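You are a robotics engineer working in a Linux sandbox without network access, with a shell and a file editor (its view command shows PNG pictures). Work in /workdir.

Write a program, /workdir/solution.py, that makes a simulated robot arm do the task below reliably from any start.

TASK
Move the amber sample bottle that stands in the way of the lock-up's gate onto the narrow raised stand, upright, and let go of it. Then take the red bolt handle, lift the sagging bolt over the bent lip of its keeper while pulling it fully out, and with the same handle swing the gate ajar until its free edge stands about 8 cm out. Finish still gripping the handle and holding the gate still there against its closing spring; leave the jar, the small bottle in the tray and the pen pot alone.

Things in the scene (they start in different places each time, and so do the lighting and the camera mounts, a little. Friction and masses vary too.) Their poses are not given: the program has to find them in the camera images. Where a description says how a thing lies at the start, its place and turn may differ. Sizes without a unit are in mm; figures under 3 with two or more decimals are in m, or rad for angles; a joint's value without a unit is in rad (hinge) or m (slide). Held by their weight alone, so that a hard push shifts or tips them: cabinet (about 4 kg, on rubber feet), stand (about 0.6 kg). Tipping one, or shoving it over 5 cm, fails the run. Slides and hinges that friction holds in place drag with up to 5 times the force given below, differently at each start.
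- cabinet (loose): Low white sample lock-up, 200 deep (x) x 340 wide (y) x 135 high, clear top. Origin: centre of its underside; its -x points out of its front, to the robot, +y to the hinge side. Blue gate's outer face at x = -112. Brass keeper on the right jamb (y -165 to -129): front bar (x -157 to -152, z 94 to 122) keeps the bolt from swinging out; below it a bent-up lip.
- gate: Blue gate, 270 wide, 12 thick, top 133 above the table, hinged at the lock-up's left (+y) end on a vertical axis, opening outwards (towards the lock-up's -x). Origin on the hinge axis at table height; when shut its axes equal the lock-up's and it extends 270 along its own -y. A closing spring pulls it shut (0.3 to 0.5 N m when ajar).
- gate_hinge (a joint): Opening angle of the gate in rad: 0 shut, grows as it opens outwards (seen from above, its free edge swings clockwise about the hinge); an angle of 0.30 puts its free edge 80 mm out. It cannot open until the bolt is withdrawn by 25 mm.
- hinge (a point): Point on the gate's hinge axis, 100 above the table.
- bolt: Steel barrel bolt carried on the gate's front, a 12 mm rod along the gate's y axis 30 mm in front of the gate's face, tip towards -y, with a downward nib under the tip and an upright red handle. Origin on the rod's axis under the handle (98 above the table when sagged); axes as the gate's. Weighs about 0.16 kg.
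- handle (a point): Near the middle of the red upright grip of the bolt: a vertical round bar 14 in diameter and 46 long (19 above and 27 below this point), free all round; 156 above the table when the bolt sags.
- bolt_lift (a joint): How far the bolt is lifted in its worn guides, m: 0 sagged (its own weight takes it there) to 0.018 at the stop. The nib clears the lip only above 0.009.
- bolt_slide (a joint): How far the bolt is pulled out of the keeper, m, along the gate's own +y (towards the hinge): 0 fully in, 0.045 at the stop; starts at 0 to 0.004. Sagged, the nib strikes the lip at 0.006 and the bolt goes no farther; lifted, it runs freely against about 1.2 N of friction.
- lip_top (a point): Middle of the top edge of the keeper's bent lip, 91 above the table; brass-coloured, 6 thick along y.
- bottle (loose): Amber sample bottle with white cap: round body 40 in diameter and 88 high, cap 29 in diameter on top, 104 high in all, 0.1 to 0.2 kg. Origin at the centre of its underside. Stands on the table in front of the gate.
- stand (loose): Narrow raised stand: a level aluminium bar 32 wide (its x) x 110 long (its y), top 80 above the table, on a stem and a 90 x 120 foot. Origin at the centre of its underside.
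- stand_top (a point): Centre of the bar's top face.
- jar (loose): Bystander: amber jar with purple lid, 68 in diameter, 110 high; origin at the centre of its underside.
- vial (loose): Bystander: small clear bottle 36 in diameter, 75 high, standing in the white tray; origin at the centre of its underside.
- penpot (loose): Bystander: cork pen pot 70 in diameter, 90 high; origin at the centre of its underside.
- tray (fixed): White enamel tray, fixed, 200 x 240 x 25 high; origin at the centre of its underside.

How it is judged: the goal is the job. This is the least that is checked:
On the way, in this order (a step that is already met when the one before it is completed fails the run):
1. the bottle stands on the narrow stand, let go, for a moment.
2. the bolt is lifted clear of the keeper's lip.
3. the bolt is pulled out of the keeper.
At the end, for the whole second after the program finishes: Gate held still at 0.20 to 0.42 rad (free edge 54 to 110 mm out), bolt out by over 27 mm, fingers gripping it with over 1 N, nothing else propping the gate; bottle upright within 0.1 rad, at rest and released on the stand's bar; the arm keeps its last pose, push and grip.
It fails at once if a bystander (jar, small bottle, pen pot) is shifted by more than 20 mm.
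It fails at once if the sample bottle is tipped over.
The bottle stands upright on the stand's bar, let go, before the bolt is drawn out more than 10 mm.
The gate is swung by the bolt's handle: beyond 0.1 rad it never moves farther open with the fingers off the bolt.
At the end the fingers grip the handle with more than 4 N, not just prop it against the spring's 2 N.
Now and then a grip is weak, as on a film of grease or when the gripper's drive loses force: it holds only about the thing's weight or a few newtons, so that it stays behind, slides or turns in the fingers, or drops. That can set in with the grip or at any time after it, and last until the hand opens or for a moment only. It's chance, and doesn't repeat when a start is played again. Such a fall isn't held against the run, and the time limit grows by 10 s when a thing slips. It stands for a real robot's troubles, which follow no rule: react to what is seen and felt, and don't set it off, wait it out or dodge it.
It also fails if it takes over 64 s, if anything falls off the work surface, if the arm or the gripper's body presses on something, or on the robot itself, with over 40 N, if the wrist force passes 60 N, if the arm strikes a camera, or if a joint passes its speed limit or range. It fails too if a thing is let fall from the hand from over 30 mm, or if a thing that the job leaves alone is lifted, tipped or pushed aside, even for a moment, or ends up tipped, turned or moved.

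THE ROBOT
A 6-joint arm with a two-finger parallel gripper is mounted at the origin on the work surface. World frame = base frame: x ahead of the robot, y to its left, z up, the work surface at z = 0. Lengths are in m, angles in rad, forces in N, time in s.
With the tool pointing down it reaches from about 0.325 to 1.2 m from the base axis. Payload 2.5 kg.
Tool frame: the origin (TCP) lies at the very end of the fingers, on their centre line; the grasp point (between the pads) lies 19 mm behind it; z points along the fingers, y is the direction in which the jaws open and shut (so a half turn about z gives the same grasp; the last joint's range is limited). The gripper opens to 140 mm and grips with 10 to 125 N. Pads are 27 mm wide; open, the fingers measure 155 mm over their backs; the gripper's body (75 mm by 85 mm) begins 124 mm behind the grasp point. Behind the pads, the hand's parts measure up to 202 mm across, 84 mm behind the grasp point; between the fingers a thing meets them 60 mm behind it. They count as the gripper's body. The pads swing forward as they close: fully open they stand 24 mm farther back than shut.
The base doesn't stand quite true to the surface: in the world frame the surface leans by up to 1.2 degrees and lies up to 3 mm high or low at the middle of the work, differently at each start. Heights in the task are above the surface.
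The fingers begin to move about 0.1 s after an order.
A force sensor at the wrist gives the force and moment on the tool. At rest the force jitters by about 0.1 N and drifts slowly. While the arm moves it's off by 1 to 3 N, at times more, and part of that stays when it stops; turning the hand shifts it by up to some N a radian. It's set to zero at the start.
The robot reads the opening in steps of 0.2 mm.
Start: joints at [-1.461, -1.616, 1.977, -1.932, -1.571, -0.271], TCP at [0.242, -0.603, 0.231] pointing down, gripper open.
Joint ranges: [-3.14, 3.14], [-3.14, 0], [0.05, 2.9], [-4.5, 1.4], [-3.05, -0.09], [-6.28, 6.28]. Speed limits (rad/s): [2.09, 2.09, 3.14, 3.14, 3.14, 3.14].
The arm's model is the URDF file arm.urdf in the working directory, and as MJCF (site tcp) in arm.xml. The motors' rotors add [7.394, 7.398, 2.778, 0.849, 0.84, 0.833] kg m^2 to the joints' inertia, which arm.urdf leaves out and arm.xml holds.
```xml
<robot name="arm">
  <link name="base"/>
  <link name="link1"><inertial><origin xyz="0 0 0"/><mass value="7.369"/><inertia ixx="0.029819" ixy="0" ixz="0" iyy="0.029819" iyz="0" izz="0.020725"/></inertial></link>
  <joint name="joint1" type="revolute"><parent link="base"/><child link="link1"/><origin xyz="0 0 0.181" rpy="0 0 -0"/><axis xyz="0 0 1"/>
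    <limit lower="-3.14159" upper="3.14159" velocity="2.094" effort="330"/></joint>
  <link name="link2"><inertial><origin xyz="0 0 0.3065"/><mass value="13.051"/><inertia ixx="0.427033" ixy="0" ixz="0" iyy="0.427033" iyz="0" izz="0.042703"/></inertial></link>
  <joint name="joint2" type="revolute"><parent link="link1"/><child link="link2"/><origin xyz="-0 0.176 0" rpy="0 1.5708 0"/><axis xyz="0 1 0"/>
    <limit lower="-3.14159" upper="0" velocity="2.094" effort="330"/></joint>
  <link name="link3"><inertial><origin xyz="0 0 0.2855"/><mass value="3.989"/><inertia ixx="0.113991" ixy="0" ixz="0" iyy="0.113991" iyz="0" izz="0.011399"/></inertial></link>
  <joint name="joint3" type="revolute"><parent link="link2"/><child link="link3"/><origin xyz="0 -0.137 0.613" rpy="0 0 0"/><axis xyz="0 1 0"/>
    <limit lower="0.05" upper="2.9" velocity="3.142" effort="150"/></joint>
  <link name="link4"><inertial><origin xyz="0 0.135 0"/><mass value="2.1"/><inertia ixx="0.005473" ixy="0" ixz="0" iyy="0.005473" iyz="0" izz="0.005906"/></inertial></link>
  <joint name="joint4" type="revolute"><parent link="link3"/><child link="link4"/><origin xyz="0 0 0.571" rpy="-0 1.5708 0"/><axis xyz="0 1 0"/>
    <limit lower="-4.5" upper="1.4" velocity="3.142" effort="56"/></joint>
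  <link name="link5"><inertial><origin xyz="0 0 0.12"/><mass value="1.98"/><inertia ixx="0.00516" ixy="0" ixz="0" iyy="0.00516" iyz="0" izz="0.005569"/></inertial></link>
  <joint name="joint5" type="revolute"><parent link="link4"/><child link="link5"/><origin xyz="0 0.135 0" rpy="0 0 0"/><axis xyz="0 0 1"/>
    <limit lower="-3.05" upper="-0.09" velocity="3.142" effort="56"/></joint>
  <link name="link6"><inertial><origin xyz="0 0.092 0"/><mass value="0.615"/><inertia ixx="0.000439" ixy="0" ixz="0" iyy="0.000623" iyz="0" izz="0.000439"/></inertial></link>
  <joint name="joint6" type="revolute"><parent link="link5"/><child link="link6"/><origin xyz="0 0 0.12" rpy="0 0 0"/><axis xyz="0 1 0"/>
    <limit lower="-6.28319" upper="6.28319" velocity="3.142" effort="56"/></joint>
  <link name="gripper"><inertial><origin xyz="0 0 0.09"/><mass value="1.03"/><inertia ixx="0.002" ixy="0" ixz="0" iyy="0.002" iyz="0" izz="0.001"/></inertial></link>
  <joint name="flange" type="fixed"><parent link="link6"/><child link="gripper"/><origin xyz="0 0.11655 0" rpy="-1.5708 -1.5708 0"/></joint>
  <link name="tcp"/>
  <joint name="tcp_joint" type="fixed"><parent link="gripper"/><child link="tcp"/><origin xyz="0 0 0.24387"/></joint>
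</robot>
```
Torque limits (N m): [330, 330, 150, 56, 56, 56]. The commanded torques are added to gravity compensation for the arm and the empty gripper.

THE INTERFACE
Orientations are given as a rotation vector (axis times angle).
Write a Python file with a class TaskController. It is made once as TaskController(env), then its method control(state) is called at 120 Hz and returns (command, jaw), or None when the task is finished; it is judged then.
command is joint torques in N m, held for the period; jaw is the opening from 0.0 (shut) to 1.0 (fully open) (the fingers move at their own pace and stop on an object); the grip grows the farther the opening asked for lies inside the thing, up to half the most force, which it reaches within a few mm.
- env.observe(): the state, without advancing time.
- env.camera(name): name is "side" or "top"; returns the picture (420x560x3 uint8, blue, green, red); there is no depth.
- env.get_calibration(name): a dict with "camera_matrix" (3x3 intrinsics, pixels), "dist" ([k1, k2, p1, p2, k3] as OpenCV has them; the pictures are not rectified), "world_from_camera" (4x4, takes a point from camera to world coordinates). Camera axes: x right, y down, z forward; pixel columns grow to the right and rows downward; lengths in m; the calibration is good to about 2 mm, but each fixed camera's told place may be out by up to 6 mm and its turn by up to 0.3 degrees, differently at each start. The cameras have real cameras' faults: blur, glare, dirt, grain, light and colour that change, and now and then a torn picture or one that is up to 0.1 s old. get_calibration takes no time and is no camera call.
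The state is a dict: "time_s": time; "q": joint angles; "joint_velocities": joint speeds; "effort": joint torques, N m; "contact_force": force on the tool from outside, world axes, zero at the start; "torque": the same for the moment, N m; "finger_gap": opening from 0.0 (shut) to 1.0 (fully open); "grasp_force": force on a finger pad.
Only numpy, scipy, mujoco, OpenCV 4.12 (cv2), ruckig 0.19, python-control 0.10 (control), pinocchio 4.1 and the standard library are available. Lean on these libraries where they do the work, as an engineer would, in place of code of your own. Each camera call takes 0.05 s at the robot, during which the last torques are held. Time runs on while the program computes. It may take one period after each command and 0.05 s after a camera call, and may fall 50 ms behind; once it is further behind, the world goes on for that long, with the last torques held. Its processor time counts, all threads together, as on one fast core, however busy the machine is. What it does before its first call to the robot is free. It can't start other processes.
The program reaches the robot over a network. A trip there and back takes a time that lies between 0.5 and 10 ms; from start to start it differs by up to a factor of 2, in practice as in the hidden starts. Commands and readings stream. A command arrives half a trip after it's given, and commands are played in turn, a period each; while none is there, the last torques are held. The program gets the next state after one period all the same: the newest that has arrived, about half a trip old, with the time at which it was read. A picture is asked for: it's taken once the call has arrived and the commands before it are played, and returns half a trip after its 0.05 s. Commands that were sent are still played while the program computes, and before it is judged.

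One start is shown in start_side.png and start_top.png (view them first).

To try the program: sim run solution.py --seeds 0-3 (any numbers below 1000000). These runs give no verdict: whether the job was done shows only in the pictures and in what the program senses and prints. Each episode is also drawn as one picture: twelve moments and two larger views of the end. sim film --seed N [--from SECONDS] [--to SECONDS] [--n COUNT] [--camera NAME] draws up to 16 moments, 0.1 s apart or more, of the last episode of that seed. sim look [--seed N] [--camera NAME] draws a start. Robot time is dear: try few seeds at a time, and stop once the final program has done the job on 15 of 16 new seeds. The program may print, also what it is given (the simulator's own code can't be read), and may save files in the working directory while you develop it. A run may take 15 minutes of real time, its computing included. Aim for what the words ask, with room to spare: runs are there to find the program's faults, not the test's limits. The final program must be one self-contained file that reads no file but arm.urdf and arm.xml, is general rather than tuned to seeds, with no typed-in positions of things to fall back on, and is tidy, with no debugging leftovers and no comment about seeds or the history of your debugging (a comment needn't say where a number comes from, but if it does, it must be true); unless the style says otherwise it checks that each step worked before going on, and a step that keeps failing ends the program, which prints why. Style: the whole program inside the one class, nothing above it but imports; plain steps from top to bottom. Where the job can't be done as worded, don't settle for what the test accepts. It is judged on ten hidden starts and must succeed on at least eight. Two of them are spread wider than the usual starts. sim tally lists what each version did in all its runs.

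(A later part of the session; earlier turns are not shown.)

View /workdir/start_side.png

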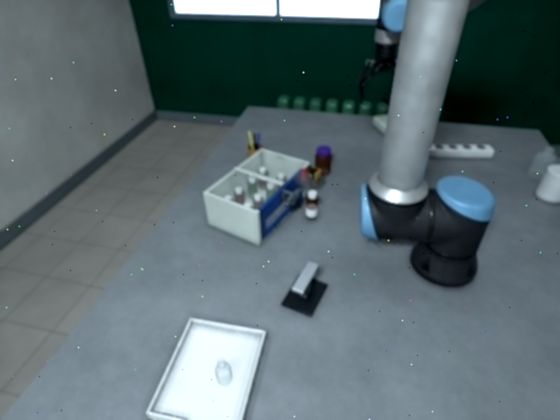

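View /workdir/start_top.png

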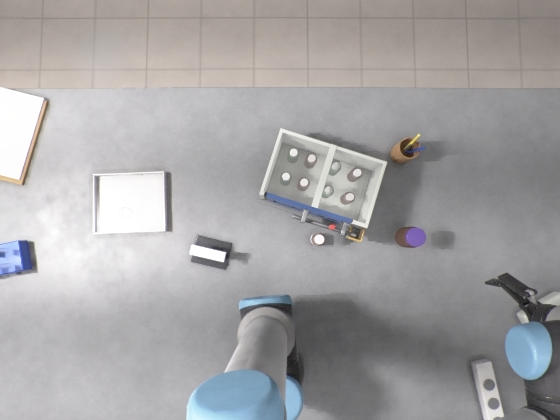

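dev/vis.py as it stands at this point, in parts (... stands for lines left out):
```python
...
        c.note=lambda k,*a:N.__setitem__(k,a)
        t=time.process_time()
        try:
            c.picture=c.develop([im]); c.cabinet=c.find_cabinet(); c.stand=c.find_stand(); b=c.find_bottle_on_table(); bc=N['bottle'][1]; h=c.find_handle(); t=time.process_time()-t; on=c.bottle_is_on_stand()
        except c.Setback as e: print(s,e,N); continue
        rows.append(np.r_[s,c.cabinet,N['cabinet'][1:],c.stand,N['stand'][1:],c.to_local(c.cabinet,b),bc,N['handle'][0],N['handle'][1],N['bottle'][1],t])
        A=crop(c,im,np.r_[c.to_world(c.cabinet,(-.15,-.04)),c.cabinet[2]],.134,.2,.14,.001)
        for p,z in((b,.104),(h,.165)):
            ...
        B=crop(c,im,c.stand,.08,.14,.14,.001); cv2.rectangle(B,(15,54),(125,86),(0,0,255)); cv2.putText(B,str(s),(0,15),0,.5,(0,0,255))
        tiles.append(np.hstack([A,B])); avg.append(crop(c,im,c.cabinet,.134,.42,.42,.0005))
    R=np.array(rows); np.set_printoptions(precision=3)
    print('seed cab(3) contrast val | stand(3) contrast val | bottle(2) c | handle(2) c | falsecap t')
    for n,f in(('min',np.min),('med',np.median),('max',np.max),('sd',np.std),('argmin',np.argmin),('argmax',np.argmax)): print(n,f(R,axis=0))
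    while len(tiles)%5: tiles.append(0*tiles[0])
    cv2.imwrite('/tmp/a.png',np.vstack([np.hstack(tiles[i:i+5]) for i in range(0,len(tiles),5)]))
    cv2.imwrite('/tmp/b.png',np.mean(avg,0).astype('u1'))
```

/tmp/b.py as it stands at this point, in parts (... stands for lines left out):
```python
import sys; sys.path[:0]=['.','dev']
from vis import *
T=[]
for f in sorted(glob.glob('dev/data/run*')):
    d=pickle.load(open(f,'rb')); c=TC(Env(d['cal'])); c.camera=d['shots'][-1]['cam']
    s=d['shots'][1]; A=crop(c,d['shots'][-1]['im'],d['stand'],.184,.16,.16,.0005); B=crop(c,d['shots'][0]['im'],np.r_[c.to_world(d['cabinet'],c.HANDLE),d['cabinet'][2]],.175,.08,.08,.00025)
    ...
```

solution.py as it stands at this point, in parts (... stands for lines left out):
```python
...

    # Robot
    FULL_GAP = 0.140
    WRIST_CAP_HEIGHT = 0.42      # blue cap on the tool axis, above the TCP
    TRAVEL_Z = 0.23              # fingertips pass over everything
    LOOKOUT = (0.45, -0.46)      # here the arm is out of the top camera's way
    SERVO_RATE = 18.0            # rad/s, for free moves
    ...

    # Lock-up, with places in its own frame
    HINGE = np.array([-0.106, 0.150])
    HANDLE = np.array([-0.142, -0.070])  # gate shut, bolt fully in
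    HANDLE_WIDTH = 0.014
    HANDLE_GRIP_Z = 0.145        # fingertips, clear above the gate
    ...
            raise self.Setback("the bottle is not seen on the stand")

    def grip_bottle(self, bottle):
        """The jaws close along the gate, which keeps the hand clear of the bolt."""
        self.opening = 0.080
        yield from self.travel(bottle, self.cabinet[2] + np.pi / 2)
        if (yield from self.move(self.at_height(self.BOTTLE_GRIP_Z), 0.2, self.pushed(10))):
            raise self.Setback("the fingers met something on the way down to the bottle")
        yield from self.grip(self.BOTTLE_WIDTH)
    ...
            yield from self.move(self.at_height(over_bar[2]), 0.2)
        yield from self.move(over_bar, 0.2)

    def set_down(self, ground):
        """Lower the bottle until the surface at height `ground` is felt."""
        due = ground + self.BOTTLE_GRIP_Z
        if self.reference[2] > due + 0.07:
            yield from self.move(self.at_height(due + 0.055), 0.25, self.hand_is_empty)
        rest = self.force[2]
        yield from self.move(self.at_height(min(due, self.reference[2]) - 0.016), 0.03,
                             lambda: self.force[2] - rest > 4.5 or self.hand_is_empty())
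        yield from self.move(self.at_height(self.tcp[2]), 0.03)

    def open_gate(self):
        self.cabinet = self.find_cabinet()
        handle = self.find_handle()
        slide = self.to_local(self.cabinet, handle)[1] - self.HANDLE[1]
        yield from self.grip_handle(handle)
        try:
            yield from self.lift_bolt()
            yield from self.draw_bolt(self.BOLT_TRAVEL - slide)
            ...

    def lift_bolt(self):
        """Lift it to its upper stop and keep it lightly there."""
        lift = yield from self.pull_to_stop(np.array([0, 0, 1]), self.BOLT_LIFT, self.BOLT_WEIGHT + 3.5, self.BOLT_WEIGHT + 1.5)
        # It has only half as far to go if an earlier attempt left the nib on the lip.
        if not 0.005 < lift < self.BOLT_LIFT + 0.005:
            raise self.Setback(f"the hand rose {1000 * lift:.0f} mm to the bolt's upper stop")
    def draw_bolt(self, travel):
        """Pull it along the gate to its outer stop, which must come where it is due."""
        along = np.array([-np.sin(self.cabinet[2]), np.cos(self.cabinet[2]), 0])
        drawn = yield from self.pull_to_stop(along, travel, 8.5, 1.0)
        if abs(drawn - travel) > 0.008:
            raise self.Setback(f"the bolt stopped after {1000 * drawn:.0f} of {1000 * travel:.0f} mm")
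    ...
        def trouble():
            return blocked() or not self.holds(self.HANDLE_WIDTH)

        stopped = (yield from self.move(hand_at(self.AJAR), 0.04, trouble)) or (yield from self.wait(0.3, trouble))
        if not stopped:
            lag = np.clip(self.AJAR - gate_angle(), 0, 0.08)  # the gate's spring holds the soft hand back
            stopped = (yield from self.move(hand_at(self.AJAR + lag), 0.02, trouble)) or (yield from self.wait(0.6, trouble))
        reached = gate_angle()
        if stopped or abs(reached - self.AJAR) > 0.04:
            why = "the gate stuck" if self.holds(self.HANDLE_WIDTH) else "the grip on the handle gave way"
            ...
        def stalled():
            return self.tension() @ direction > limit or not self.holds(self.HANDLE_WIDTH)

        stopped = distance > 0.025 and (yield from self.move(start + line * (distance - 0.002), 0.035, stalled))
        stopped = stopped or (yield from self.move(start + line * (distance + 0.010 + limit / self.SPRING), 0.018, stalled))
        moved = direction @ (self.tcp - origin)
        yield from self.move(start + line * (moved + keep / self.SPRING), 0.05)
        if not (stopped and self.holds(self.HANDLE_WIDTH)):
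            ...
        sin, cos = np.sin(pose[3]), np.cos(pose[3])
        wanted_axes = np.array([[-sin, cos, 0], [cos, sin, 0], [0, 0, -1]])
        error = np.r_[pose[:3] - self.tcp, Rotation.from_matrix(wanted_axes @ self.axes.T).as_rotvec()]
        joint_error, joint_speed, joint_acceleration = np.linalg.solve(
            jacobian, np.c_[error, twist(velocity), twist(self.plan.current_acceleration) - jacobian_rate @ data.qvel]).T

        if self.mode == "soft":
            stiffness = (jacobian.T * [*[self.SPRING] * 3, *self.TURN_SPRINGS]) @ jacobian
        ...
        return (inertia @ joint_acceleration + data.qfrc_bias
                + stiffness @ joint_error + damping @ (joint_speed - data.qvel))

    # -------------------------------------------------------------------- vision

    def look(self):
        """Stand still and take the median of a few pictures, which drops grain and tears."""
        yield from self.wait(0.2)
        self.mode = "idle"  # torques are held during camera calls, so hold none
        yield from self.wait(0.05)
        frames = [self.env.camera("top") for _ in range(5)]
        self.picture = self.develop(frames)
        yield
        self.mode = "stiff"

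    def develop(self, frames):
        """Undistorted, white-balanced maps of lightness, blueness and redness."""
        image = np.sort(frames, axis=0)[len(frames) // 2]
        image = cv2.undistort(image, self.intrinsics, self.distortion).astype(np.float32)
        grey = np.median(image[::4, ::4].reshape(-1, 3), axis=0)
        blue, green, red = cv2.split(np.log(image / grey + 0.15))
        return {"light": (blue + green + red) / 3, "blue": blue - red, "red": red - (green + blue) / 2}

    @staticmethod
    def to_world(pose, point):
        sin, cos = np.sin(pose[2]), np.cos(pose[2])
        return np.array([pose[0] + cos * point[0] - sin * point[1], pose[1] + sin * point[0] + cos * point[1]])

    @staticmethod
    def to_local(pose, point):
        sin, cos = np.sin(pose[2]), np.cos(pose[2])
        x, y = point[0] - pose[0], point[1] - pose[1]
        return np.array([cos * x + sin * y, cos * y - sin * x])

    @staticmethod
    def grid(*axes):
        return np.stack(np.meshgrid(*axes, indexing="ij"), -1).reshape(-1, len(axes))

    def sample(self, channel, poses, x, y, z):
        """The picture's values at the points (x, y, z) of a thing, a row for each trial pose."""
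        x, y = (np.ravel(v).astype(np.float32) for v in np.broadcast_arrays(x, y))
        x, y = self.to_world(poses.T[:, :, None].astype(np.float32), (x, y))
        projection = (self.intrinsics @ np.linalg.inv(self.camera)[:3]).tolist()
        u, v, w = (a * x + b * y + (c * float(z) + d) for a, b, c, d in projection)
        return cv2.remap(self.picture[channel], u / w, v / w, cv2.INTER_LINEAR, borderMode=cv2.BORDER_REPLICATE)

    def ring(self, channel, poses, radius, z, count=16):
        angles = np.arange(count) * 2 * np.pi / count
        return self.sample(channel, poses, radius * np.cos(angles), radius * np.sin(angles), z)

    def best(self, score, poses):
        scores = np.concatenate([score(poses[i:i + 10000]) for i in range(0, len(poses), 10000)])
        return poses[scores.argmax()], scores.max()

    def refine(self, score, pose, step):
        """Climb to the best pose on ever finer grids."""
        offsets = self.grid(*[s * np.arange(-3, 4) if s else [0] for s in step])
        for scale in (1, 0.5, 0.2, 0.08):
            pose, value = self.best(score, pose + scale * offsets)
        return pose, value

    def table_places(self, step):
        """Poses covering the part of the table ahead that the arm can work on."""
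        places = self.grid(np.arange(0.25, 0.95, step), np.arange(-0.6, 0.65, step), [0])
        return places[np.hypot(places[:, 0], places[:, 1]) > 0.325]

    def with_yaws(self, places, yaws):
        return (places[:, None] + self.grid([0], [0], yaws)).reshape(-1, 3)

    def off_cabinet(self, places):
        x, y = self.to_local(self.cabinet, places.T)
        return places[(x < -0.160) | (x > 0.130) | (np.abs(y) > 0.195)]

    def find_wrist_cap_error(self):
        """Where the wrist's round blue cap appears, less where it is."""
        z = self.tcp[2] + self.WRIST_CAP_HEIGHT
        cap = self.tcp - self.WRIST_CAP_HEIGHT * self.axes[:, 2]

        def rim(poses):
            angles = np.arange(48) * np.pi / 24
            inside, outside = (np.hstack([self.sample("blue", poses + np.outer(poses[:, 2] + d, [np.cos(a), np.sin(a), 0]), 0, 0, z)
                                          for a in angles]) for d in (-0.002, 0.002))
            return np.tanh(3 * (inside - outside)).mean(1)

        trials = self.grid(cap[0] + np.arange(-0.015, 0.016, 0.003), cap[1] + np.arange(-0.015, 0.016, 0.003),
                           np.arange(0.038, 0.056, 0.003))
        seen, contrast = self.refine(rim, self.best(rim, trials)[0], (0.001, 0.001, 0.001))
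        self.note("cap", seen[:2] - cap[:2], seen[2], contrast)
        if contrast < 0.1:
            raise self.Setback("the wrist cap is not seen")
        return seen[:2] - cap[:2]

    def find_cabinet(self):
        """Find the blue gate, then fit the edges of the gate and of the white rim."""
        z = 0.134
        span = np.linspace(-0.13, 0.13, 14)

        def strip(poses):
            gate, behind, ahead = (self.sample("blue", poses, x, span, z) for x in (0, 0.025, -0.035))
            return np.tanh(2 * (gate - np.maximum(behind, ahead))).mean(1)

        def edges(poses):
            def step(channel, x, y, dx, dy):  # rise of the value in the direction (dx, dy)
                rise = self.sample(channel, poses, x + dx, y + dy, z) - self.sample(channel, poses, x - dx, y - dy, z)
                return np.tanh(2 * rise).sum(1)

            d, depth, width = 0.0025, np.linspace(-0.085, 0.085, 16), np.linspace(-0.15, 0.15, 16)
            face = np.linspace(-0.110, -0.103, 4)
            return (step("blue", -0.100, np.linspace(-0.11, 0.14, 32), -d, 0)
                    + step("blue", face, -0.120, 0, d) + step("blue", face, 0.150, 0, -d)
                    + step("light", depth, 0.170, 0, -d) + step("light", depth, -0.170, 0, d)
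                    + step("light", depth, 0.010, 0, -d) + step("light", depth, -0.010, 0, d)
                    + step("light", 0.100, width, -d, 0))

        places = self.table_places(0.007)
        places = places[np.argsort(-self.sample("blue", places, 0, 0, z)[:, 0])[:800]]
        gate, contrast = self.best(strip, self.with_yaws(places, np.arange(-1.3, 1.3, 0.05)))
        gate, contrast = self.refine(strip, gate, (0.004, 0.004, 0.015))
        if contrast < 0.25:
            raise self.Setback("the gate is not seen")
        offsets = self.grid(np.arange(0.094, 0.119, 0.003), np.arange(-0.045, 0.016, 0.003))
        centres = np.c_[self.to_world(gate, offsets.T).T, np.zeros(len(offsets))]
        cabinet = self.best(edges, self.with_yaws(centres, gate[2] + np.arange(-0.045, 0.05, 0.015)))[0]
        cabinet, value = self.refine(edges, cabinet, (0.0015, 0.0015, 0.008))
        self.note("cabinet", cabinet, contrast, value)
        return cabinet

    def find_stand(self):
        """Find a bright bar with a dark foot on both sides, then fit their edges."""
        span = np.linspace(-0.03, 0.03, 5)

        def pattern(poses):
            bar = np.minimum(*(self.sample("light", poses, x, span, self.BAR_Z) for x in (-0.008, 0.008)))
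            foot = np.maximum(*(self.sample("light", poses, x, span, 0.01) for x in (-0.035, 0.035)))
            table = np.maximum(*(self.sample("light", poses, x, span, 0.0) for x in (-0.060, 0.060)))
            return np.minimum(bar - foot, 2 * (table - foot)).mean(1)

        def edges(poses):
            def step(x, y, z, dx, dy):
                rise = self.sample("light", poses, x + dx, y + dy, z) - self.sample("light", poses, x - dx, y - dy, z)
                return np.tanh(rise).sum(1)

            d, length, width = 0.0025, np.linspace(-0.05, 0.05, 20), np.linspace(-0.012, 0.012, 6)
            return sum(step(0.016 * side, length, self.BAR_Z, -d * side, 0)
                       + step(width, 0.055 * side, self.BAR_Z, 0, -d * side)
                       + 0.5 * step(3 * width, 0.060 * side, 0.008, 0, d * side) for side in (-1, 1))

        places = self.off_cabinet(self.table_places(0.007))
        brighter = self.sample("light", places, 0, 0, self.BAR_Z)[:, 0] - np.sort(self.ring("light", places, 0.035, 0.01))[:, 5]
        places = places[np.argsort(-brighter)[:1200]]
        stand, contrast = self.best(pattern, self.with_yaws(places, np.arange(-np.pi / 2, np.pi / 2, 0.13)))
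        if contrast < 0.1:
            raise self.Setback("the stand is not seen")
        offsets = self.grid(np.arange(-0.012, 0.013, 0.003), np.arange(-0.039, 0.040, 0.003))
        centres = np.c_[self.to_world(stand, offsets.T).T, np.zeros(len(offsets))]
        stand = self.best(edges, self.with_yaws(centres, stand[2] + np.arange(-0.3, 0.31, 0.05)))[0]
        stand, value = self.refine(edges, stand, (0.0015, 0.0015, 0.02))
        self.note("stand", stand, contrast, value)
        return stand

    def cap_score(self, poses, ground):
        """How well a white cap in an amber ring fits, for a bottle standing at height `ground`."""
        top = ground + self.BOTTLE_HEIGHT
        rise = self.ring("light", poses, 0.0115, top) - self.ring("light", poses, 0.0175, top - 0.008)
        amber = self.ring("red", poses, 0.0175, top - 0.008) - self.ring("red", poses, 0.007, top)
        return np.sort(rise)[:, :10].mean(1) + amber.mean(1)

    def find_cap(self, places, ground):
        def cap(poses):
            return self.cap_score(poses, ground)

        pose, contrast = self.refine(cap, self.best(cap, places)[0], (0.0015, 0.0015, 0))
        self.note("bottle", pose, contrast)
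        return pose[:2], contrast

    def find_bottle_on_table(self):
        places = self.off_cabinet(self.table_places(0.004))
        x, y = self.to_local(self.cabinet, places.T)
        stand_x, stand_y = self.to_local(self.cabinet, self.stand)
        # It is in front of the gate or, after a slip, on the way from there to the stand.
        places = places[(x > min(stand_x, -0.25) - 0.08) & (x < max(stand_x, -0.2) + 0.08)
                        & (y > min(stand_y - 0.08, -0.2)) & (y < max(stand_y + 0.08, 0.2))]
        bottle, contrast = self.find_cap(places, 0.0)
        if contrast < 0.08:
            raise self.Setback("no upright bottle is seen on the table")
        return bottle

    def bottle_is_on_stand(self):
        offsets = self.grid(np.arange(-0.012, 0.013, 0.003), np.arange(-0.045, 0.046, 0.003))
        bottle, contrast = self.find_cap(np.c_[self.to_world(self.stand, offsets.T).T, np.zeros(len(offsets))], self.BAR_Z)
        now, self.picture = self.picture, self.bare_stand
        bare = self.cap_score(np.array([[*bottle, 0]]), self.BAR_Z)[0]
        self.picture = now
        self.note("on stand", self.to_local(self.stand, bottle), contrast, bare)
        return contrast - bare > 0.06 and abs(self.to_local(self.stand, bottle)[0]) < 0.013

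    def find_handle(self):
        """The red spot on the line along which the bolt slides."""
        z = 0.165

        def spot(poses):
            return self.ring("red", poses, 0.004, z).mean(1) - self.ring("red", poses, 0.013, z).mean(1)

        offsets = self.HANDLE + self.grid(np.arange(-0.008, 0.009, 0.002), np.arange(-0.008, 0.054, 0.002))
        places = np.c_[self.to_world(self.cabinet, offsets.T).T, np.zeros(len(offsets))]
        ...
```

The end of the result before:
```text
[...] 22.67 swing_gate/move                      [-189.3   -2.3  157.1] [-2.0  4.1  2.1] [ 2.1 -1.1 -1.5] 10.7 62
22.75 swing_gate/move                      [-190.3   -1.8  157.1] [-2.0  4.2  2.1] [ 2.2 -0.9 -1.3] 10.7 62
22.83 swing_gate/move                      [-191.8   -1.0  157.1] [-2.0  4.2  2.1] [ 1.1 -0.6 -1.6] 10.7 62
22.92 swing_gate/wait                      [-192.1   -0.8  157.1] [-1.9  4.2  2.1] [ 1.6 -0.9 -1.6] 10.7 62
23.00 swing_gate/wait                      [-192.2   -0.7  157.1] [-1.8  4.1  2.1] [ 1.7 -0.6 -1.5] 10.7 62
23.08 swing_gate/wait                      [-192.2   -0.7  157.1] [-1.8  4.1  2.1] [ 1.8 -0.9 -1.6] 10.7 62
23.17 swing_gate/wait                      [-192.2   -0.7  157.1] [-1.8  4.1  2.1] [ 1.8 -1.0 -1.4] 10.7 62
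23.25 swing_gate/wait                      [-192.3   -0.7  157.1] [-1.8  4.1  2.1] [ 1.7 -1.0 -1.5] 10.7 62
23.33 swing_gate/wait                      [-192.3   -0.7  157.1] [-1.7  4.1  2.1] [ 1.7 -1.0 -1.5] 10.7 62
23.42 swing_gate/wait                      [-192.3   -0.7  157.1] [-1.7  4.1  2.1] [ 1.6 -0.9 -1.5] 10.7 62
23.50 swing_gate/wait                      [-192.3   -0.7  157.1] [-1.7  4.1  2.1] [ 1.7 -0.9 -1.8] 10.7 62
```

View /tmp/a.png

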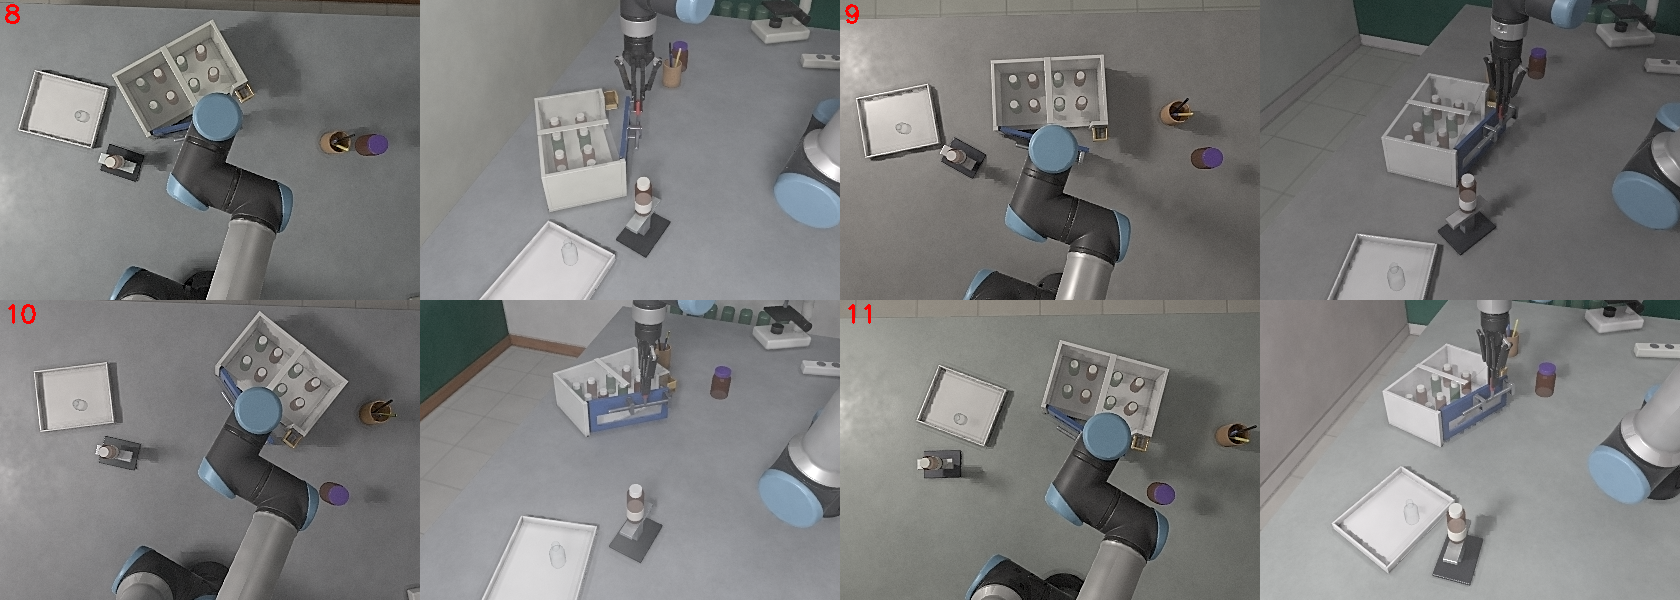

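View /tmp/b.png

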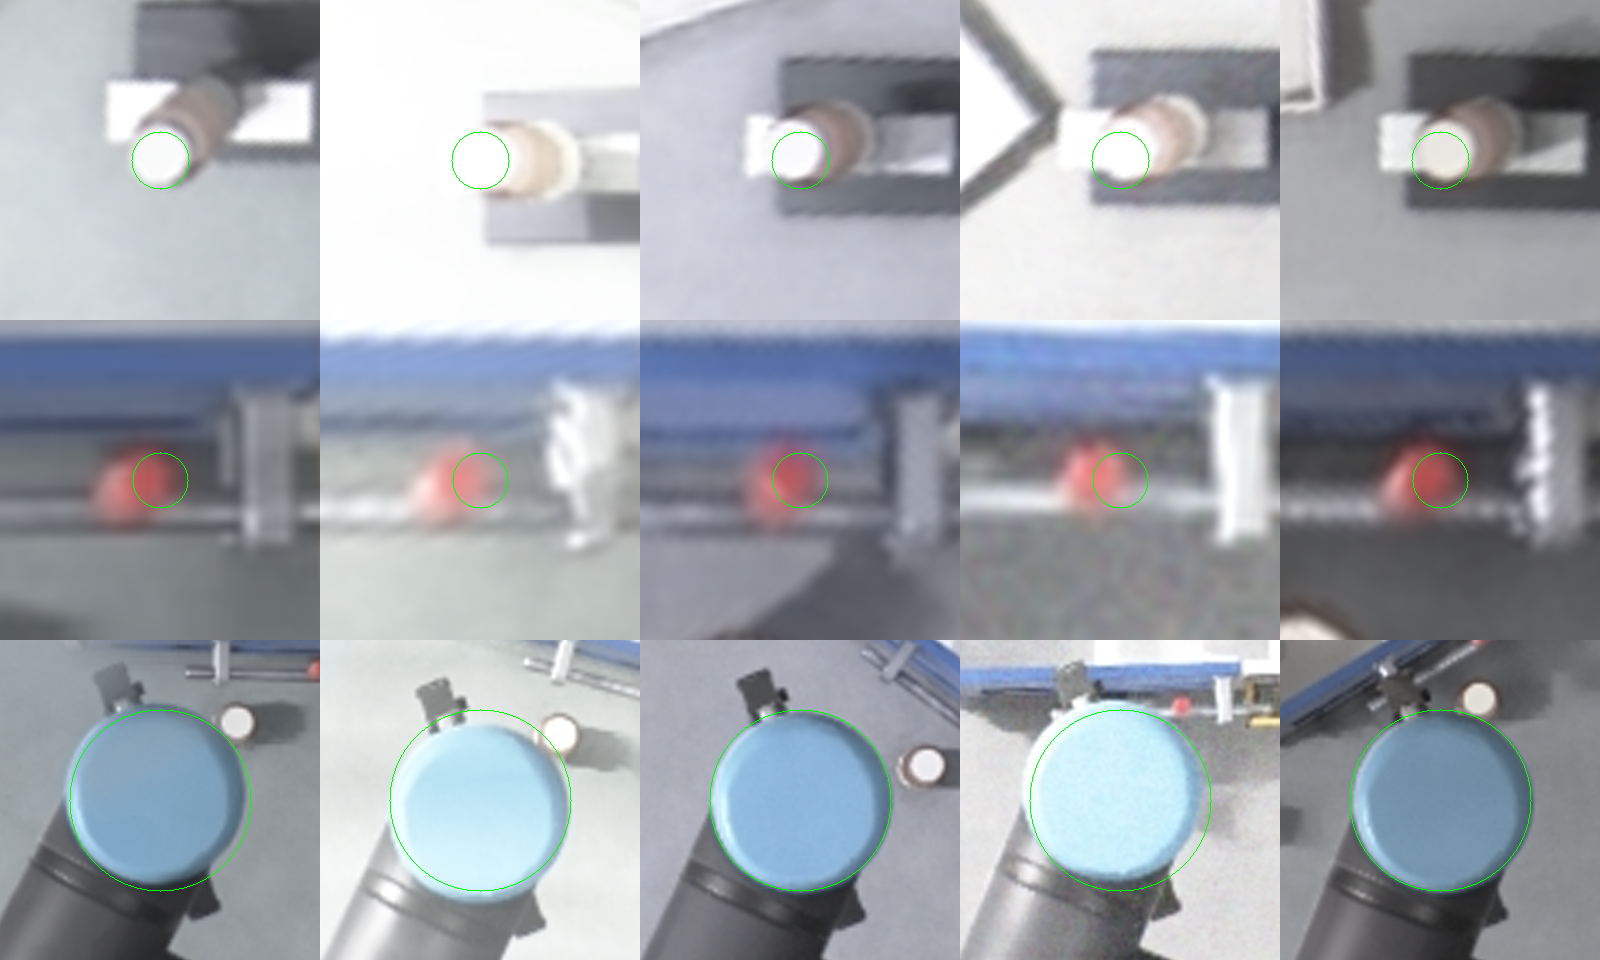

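```bash
cd /workdir; cat > /tmp/edit.py <<'E'
s=open('solution.py').read()
def rep(a,b):
    global s
    assert s.count(a)==1,a
    s=s.replace(a,b)
rep("    WRIST_CAP_HEIGHT = 0.42      # blue cap on the tool axis, above the TCP\n",
    "    WRIST_CAP_HEIGHT = 0.42      # the wrist's round blue cap, above the TCP\n    WRIST_CAP_SHIFT = 0.003      # its middle appears this far off the tool axis, towards joint 5\n")
rep("[-0.142, -0.070]","[-0.142, -0.068]")
rep('''        """The jaws close along the gate, which keeps the hand clear of the bolt."""
        self.opening = 0.080
        yield from self.travel(bottle, self.cabinet[2] + np.pi / 2)
''','''        """The jaws close along the gate, or along the stand if a slip left the bottle there."""
        heading = self.cabinet[2] + np.pi / 2
        x, y = self.to_local(self.stand, bottle)
        y -= np.clip(y, -0.055, 0.055)
        if np.hypot(x, y) < 0.08:
            heading = self.stand[2] + np.arctan2(y, x) + np.pi / 2
        self.opening = 0.080
        yield from self.travel(bottle, heading)
''')
a=s.index("    def set_down("); b=s.index("    def open_gate(")
s=s[:a]+'''    def set_down(self, ground):
        """Lower the bottle, ever slower, until the surface at height `ground` is felt."""
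        due = ground + self.BOTTLE_GRIP_Z
        if self.reference[2] > due + 0.08:
            yield from self.move(self.at_height(due + 0.065), 0.25, self.hand_is_empty)
        rest = self.force[2]

        def landed():
            return self.force[2] - rest > 4.5 or self.hand_is_empty()

        for z, speed in ((due + 0.012, 0.05), (due - 0.016, 0.018)):
            if z < self.reference[2] and (yield from self.move(self.at_height(z), speed, landed)):
                break
        yield from self.move(self.at_height(self.tcp[2]), 0.03)

'''+s[b:]
rep('''        lift = yield from self.pull_to_stop(np.array([0, 0, 1]), self.BOLT_LIFT, self.BOLT_WEIGHT + 3.5, self.BOLT_WEIGHT + 1.5)
''','''        up, weight = np.array([0, 0, 1]), self.BOLT_WEIGHT
        lift = yield from self.pull_to_stop(up, self.BOLT_LIFT, limit=weight + 3.0, keep=weight + 1.5)
''')
rep("self.pull_to_stop(along, travel, 8.5, 1.0)","self.pull_to_stop(along, travel, limit=8.5, keep=1.0)")
rep('''        stopped = distance > 0.025 and (yield from self.move(start + line * (distance - 0.002), 0.035, stalled))
        stopped = stopped or (yield from self.move(start + line * (distance + 0.010 + limit / self.SPRING), 0.018, stalled))
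''','''        stopped = False
        if distance > 0.017:  # run most of the way, which also shows the drag
            stopped = yield from self.move(start + line * (distance - 0.002), 0.03, stalled)
            limit = min(limit, self.tension() @ direction + 2.5)
        if not stopped:
            stopped = yield from self.move(start + line * (distance + 0.010 + limit / self.SPRING), 0.012, stalled)
''')
rep('''        stopped = (yield from self.move(hand_at(self.AJAR), 0.04, trouble)) or (yield from self.wait(0.3, trouble))
        if not stopped:
            lag = np.clip(self.AJAR - gate_angle(), 0, 0.08)  # the gate's spring holds the soft hand back
            stopped = (yield from self.move(hand_at(self.AJAR + lag), 0.02, trouble)) or (yield from self.wait(0.6, trouble))
''','''        stopped = yield from self.move(hand_at(self.AJAR), 0.04, trouble)
        stopped = stopped or (yield from self.wait(0.3, trouble))
        lag = np.clip(self.AJAR - gate_angle(), 0, 0.08)  # the gate's spring holds the soft hand back
        stopped = stopped or (yield from self.move(hand_at(self.AJAR + lag), 0.02, trouble))
        stopped = stopped or (yield from self.wait(0.6, trouble))
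''')
rep('''        joint_error, joint_speed, joint_acceleration = np.linalg.solve(
            jacobian, np.c_[error, twist(velocity), twist(self.plan.current_acceleration) - jacobian_rate @ data.qvel]).T
''','''        acceleration = twist(self.plan.current_acceleration) - jacobian_rate @ data.qvel
        joint_error, joint_speed, joint_acceleration = np.linalg.solve(
            jacobian, np.c_[error, twist(velocity), acceleration]).T
''')
a=s.index("    # -------------------------------------------------------------------- vision")
s=s[:a]+'''    # -------------------------------------------------------------------- vision

    def look(self):
        """Stand still and take a picture with the top camera."""
        yield from self.wait(0.2)
        self.mode = "idle"  # torques are held during camera calls, so hold none
        yield from self.wait(0.05)
        self.picture = self.develop([self.env.camera("top") for _ in range(5)])
        yield
        self.mode = "stiff"

    def develop(self, frames):
        """Lightness, blueness and redness of the frames' median, which drops grain and tears."""
        image = np.sort(frames, axis=0)[len(frames) // 2]
        image = cv2.undistort(image, self.intrinsics, self.distortion).astype(np.float32)
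        grey = np.median(image[::4, ::4].reshape(-1, 3), axis=0)
        blue, green, red = cv2.split(np.log(image / grey + 0.15))
        return SimpleNamespace(light=(blue + green + red) / 3, blue=blue - red, red=red - (green + blue) / 2)

    def find_wrist_cap_error(self):
        """Where the wrist's cap appears, less where it is."""
        inwards = -self.data.joint("joint5").xaxis
        cap = self.tcp - self.WRIST_CAP_HEIGHT * self.axes[:, 2] + self.WRIST_CAP_SHIFT * inwards

        def rim(poses):
            inside, outside = (self.ring(self.picture.blue, poses, r, cap[2], 48) for r in (0.0434, 0.0474))
            return np.tanh(3 * (inside - outside)).mean(1)

        reach = np.arange(-0.016, 0.017, 0.002)
        seen, contrast = self.fit(rim, self.around((*cap[:2], 0), reach, reach), (0.001, 0.001, 0))
        self.note("cap", seen[:2] - cap[:2], contrast)
        if contrast < 0.1:
            raise self.Setback("the wrist's cap is not seen")
        return seen[:2] - cap[:2]

    def find_cabinet(self):
        """Find the blue gate, then fit the edges of the gate and of the white rim."""
        blue, light, z = self.picture.blue, self.picture.light, 0.134
        span = np.linspace(-0.13, 0.13, 14)

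        def strip(poses):
            gate, behind, ahead = (self.sample(blue, poses, x, span, z) for x in (0, 0.025, -0.035))
            return np.tanh(2 * (gate - np.maximum(behind, ahead))).mean(1)

        def edges(poses):
            face, depth = np.linspace(-0.110, -0.103, 4), np.linspace(-0.085, 0.085, 16)
            lines = [(blue, -0.100, np.linspace(-0.11, 0.14, 32), (-1, 0)),
                     (blue, face, -0.120, (0, 1)), (blue, face, 0.150, (0, -1)),
                     (light, depth, 0.170, (0, -1)), (light, depth, -0.170, (0, 1)),
                     (light, depth, 0.010, (0, -1)), (light, depth, -0.010, (0, 1)),
                     (light, 0.100, np.linspace(-0.15, 0.15, 16), (-1, 0))]
            return sum(np.tanh(2 * self.rise(image, poses, x, y, z, way)).sum(1) for image, x, y, way in lines)

        places = self.table_places(0.007)
        places = places[np.argsort(-self.sample(blue, places, 0, 0, z)[:, 0])[:800]]
        gate, contrast = self.fit(strip, self.with_yaws(places, np.arange(-1.3, 1.3, 0.05)), (0.004, 0.004, 0.015))
        if contrast < 0.2:
            raise self.Setback("the gate is not seen")
        centres = self.around(gate, np.arange(0.094, 0.119, 0.003), np.arange(-0.045, 0.016, 0.003))
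        self.note("cabinet", contrast)
        return self.fit(edges, self.with_yaws(centres, np.arange(-0.045, 0.05, 0.015)), (0.0015, 0.0015, 0.008))[0]

    def find_stand(self):
        """Find a bright bar with a dark foot on both sides, then fit their edges."""
        light, bar_z, foot_z = self.picture.light, self.BAR_Z, 0.008
        span = np.linspace(-0.03, 0.03, 5)

        def pattern(poses):
            bar = np.minimum(*(self.sample(light, poses, x, span, bar_z) for x in (-0.008, 0.008)))
            foot = np.maximum(*(self.sample(light, poses, x, span, foot_z) for x in (-0.035, 0.035)))
            table = np.maximum(*(self.sample(light, poses, x, span, 0) for x in (-0.060, 0.060)))
            return np.minimum(bar - foot, 2 * (table - foot)).mean(1)

        def edges(poses):
            length, width = np.linspace(-0.05, 0.05, 20), np.linspace(-0.012, 0.012, 6)
            return sum(np.tanh(self.rise(light, poses, *line)).sum(1) for side in (-1, 1) for line in (
                (0.016 * side, length, bar_z, (-side, 0)),
                (width, 0.055 * side, bar_z, (0, -side)),
                (np.array([-0.036, -0.028, 0.028, 0.036]), 0.060 * side, foot_z, (0, side))))

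        places = self.off_cabinet(self.table_places(0.007))
        darkest_around = np.sort(self.ring(light, places, 0.035, foot_z))[:, 5]
        places = places[np.argsort(darkest_around - self.sample(light, places, 0, 0, bar_z)[:, 0])[:2000]]
        stand, contrast = self.fit(pattern, self.with_yaws(places, np.arange(-1.57, 1.57, 0.13)), (0.002, 0.002, 0.03))
        self.note("stand", contrast)
        if contrast < 0.05:
            raise self.Setback("the stand is not seen")
        centres = self.around(stand, np.arange(-0.012, 0.013, 0.003), np.arange(-0.045, 0.046, 0.003))
        return self.fit(edges, self.with_yaws(centres, np.arange(-0.3, 0.31, 0.05)), (0.0015, 0.0015, 0.02))[0]

    def bottle_score(self, picture, poses, ground):
        """How well a white cap on an amber body fits, for a bottle standing at height `ground`."""
        top = ground + self.BOTTLE_HEIGHT
        cap = self.ring(picture.light, poses, 0.0115, top) - self.ring(picture.light, poses, 0.0175, top - 0.008)
        body = self.ring(picture.red, poses, 0.0175, top - 0.020) - self.ring(picture.red, poses, 0.007, top)
        return np.sort(cap)[:, :10].mean(1) + 2 * np.sort(body)[:, 6:].mean(1)

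    def find_bottle_on_table(self):
        """It is in front of the gate or, after a slip, on the way from there to the stand."""
        places = self.off_cabinet(self.table_places(0.004))
        x, y = self.to_local(self.cabinet, places.T)
        stand_x, stand_y = self.to_local(self.cabinet, self.stand)
        in_front = (x > -0.28) & (x < -0.16) & (np.abs(y) < 0.16)
        way_x = np.interp(y, (0, max(stand_y, 0.01)), (-0.2, stand_x))
        on_way = (y > 0) & (y < stand_y + 0.08) & (np.abs(x - way_x) < 0.10)
        bottle, contrast = self.fit(lambda poses: self.bottle_score(self.picture, poses, 0.0),
                                    places[in_front | on_way], (0.0015, 0.0015, 0))
        self.note("bottle", bottle, contrast)
        if contrast < 0.15:
            raise self.Setback("no upright bottle is seen on the table")
        return bottle[:2]

    def bottle_is_on_stand(self):
        """Whether a bottle shows on the bar that did not in the picture of the bare stand."""
        def gain(poses):
            now, bare = (self.bottle_score(p, poses, self.BAR_Z) for p in (self.picture, self.bare_stand))
            return now - np.maximum(bare, 0)

        places = self.around(self.stand, np.arange(-0.009, 0.010, 0.003), np.arange(-0.045, 0.046, 0.003))
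        bottle, contrast = self.fit(gain, places, (0.001, 0.001, 0))
        self.note("on stand", self.to_local(self.stand, bottle), contrast)
        return contrast > 0.1 and abs(self.to_local(self.stand, bottle)[0]) < 0.014

    def find_handle(self):
        """The red spot on the line along which the bolt slides."""
        def spot(poses):
            middle, outside = (self.ring(self.picture.red, poses, r, 0.173).mean(1) for r in (0.004, 0.013))
            return middle - outside

        x, y = self.HANDLE
        places = self.around(self.cabinet, x + np.arange(-0.008, 0.009, 0.002), y + np.arange(-0.008, 0.054, 0.002))
        handle, contrast = self.fit(spot, places, (0.001, 0.001, 0))
        self.note("handle", self.to_local(self.cabinet, handle), contrast)
        if contrast < 0.06:
            raise self.Setback("the handle is not seen")
        return handle[:2]

    # ------------------------------------------------- fitting shapes to a picture

    def sample(self, image, poses, x, y, z):
        """The image's values at the points (x, y, z) of a thing, a row for each trial pose."""
        points = [np.ravel(v).astype(np.float32) for v in np.broadcast_arrays(x, y)]
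        x, y = self.to_world(poses.T[:, :, None].astype(np.float32), points)
        projection = (self.intrinsics @ np.linalg.inv(self.camera)[:3]).tolist()
        u, v, w = (a * x + b * y + (c * float(z) + d) for a, b, c, d in projection)
        return cv2.remap(image, u / w, v / w, cv2.INTER_LINEAR, borderMode=cv2.BORDER_REPLICATE)

    def ring(self, image, poses, radius, z, count=16):
        angles = np.arange(count) * 2 * np.pi / count
        return self.sample(image, poses, radius * np.cos(angles), radius * np.sin(angles), z)

    def rise(self, image, poses, x, y, z, way):
        """How much the image rises across an edge, in the direction `way`."""
        dx, dy = 0.0025 * np.array(way)
        return self.sample(image, poses, x + dx, y + dy, z) - self.sample(image, poses, x - dx, y - dy, z)

    def fit(self, score, poses, step):
        """The best of the trial poses, refined on ever finer grids, and its score."""
        offsets = self.grid(*[s * np.arange(-3, 4) if s else [0] for s in step])
        for scale in (1, 0.5, 0.2, 0.08, 0):
            scores = np.concatenate([score(poses[i:i + 10000]) for i in range(0, len(poses), 10000)])
            best = poses[scores.argmax()]
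            poses = best + scale * offsets
        return best, scores.max()

    def table_places(self, step):
        """Trial poses all over the part of the table ahead that the arm can work on."""
        places = self.grid(np.arange(0.2, 0.95, step), np.arange(-0.6, 0.7, step), [0])
        return places[np.hypot(places[:, 0], places[:, 1]) > 0.31]

    def off_cabinet(self, places):
        x, y = self.to_local(self.cabinet, places.T)
        return places[(x < -0.160) | (x > 0.130) | (np.abs(y) > 0.195)]

    def around(self, pose, xs, ys):
        """Trial poses on a grid in the frame of `pose`."""
        x, y = self.to_world(pose, self.grid(xs, ys).T)
        return np.c_[x, y, np.full_like(x, pose[2])]

    def with_yaws(self, poses, turns):
        return (poses[:, None] + self.grid([0], [0], turns)).reshape(-1, 3)

    @staticmethod
    def grid(*axes):
        return np.stack(np.meshgrid(*axes, indexing="ij"), -1).reshape(-1, len(axes))

    @staticmethod
    def to_world(pose, point):
        sin, cos = np.sin(pose[2]), np.cos(pose[2])
        return np.array([pose[0] + cos * point[0] - sin * point[1], pose[1] + sin * point[0] + cos * point[1]])

    @staticmethod
    def to_local(pose, point):
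        sin, cos = np.sin(pose[2]), np.cos(pose[2])
        x, y = point[0] - pose[0], point[1] - pose[1]
        return np.array([cos * x + sin * y, cos * y - sin * x])

    def note(self, *a):
        pass
'''
s="from types import SimpleNamespace\n\n"+s
open('solution.py','w').write(s)
E
python /tmp/edit.py
python - <<'E'
s=open('/workdir/dev/vis.py').read()
s=s.replace("on=c.bottle_is_on_stand()","P=c.picture; im2=im.copy(); cv2.circle(im2,tuple(int(v) for v in px(c,b,.09)),10,[int(v) for v in im[int(px(c,b,.09)[1])+14,int(px(c,b,.09)[0])-14]],-1); c.picture=c.develop([im2])\n        except c.Setback as e: print(s,e,N); continue\n        try: c.find_bottle_on_table()\n        except c.Setback: pass\n        try: pass")
s=s.replace("N['cabinet'][1:]","N['cabinet']").replace("N['stand'][1:]","N['stand']").replace("(h,.165)","(h,.173)").replace("contrast val","contrast")
s=s.replace("    while len(tiles)%5","    print('lowest true',np.sort(R[:,11])[:5],'highest false',np.sort(R[:,15])[-8:],'min margin',np.sort(R[:,11]/np.maximum(R[:,15],.01))[:5],'stand',np.sort(R[:,8])[:5])\n    tiles=tiles[-60:]\n    while len(tiles)%5")
open('/workdir/dev/vis.py','w').write(s)
E
python dev/vis.py 0 120
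cat > /tmp/b.py <<'E'
import sys; sys.path[:0]=['.','dev']
from vis import *
for f in sorted(glob.glob('dev/data/run*')):
    d=pickle.load(open(f,'rb')); c=TC(Env(d['cal'])); c.camera=d['shots'][-1]['cam']; c.note=print; c.stand=d['stand']
    c.bare_stand=c.develop([d['shots'][0]['im']]); c.picture=c.develop([d['shots'][-1]['im']]); c.bottle_is_on_stand()
    c.picture=c.develop([d['shots'][1]['im']]); c.bottle_is_on_stand()
    s=d['shots'][1]; c.camera=s['cam']; q=[r[8] for r in d['log'] if r[0]<=s['t']][-1]; c.sense(dict(Env().observe(),q=q)); c.find_wrist_cap_error(); print(c.data.joint('joint5').xaxis)
E
python /tmp/b.py
```

View /tmp/a.png

```text
seed cab(3) contrast | stand(3) contrast | bottle(2) c | handle(2) c | falsecap t
min [ 0.     0.59  -0.251 -0.668  0.411  0.282  0.172 -0.605  0.131 -0.205 -0.071  0.217 -0.15  -0.072  0.269  0.081  0.091]
med [59.5    0.671 -0.039 -0.007  0.676  0.404  0.339 -0.001  0.673 -0.194 -0.031  0.619 -0.142 -0.067  0.443  0.21   0.098]
max [119.      0.771   0.185   0.652   0.75    0.556   0.49    0.576   0.934  -0.185   0.01    0.856  -0.139  -0.06    0.531   0.461   0.111]
sd [34.64   0.04   0.094  0.319  0.055  0.059  0.069  0.332  0.152  0.005  0.025  0.12   0.002  0.002  0.045  0.064  0.004]
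argmin [  0  67  92  10  39 117  56  98  11 115  49  11  33  43  11  11  90]
argmax [119  46  63 116 114  32  63  93  34 106  21  12  31 119  74  99  65]
lowest true [0.217 0.314 0.332 0.336 0.367] highest false [0.315 0.32  0.327 0.36  0.367 0.376 0.45  0.461] min margin [1.342 1.404 1.58  1.597 1.669] stand [0.131 0.26  0.285 0.292 0.332]
on stand [0.0022 0.0003] 0.28919467
on stand [0.0076 0.0446] 0.005894849
cap [0.0046 0.0018] 0.44772616
[ 0.8896 -0.4567  0.0014]
on stand [ 0.0008 -0.0082] 0.18792005
on stand [-0.0003 -0.012 ] 0.0027715047
cap [-0.0045  0.0004] 0.31686962
[ 0.9058 -0.4237  0.    ]
on stand [0.0044 0.0038] 0.39360747
on stand [ 0.0027 -0.0145] 0.0021326211
cap [ 0.0005 -0.0008] 0.46787968
[ 0.9118 -0.4106  0.0001]
on stand [ 0.0047 -0.0051] 0.28643274
on stand [0.0099 0.027 ] 0.012384761
cap [0.0057 0.0035] 0.30730733
[ 0.926  -0.3775 -0.    ]
on stand [ 0.0039 -0.0027] 0.4766929
on stand [0.0064 0.0171] 0.013987511
cap [ 0.0003 -0.0018] 0.49537483
[ 0.932  -0.3626  0.    ]
```

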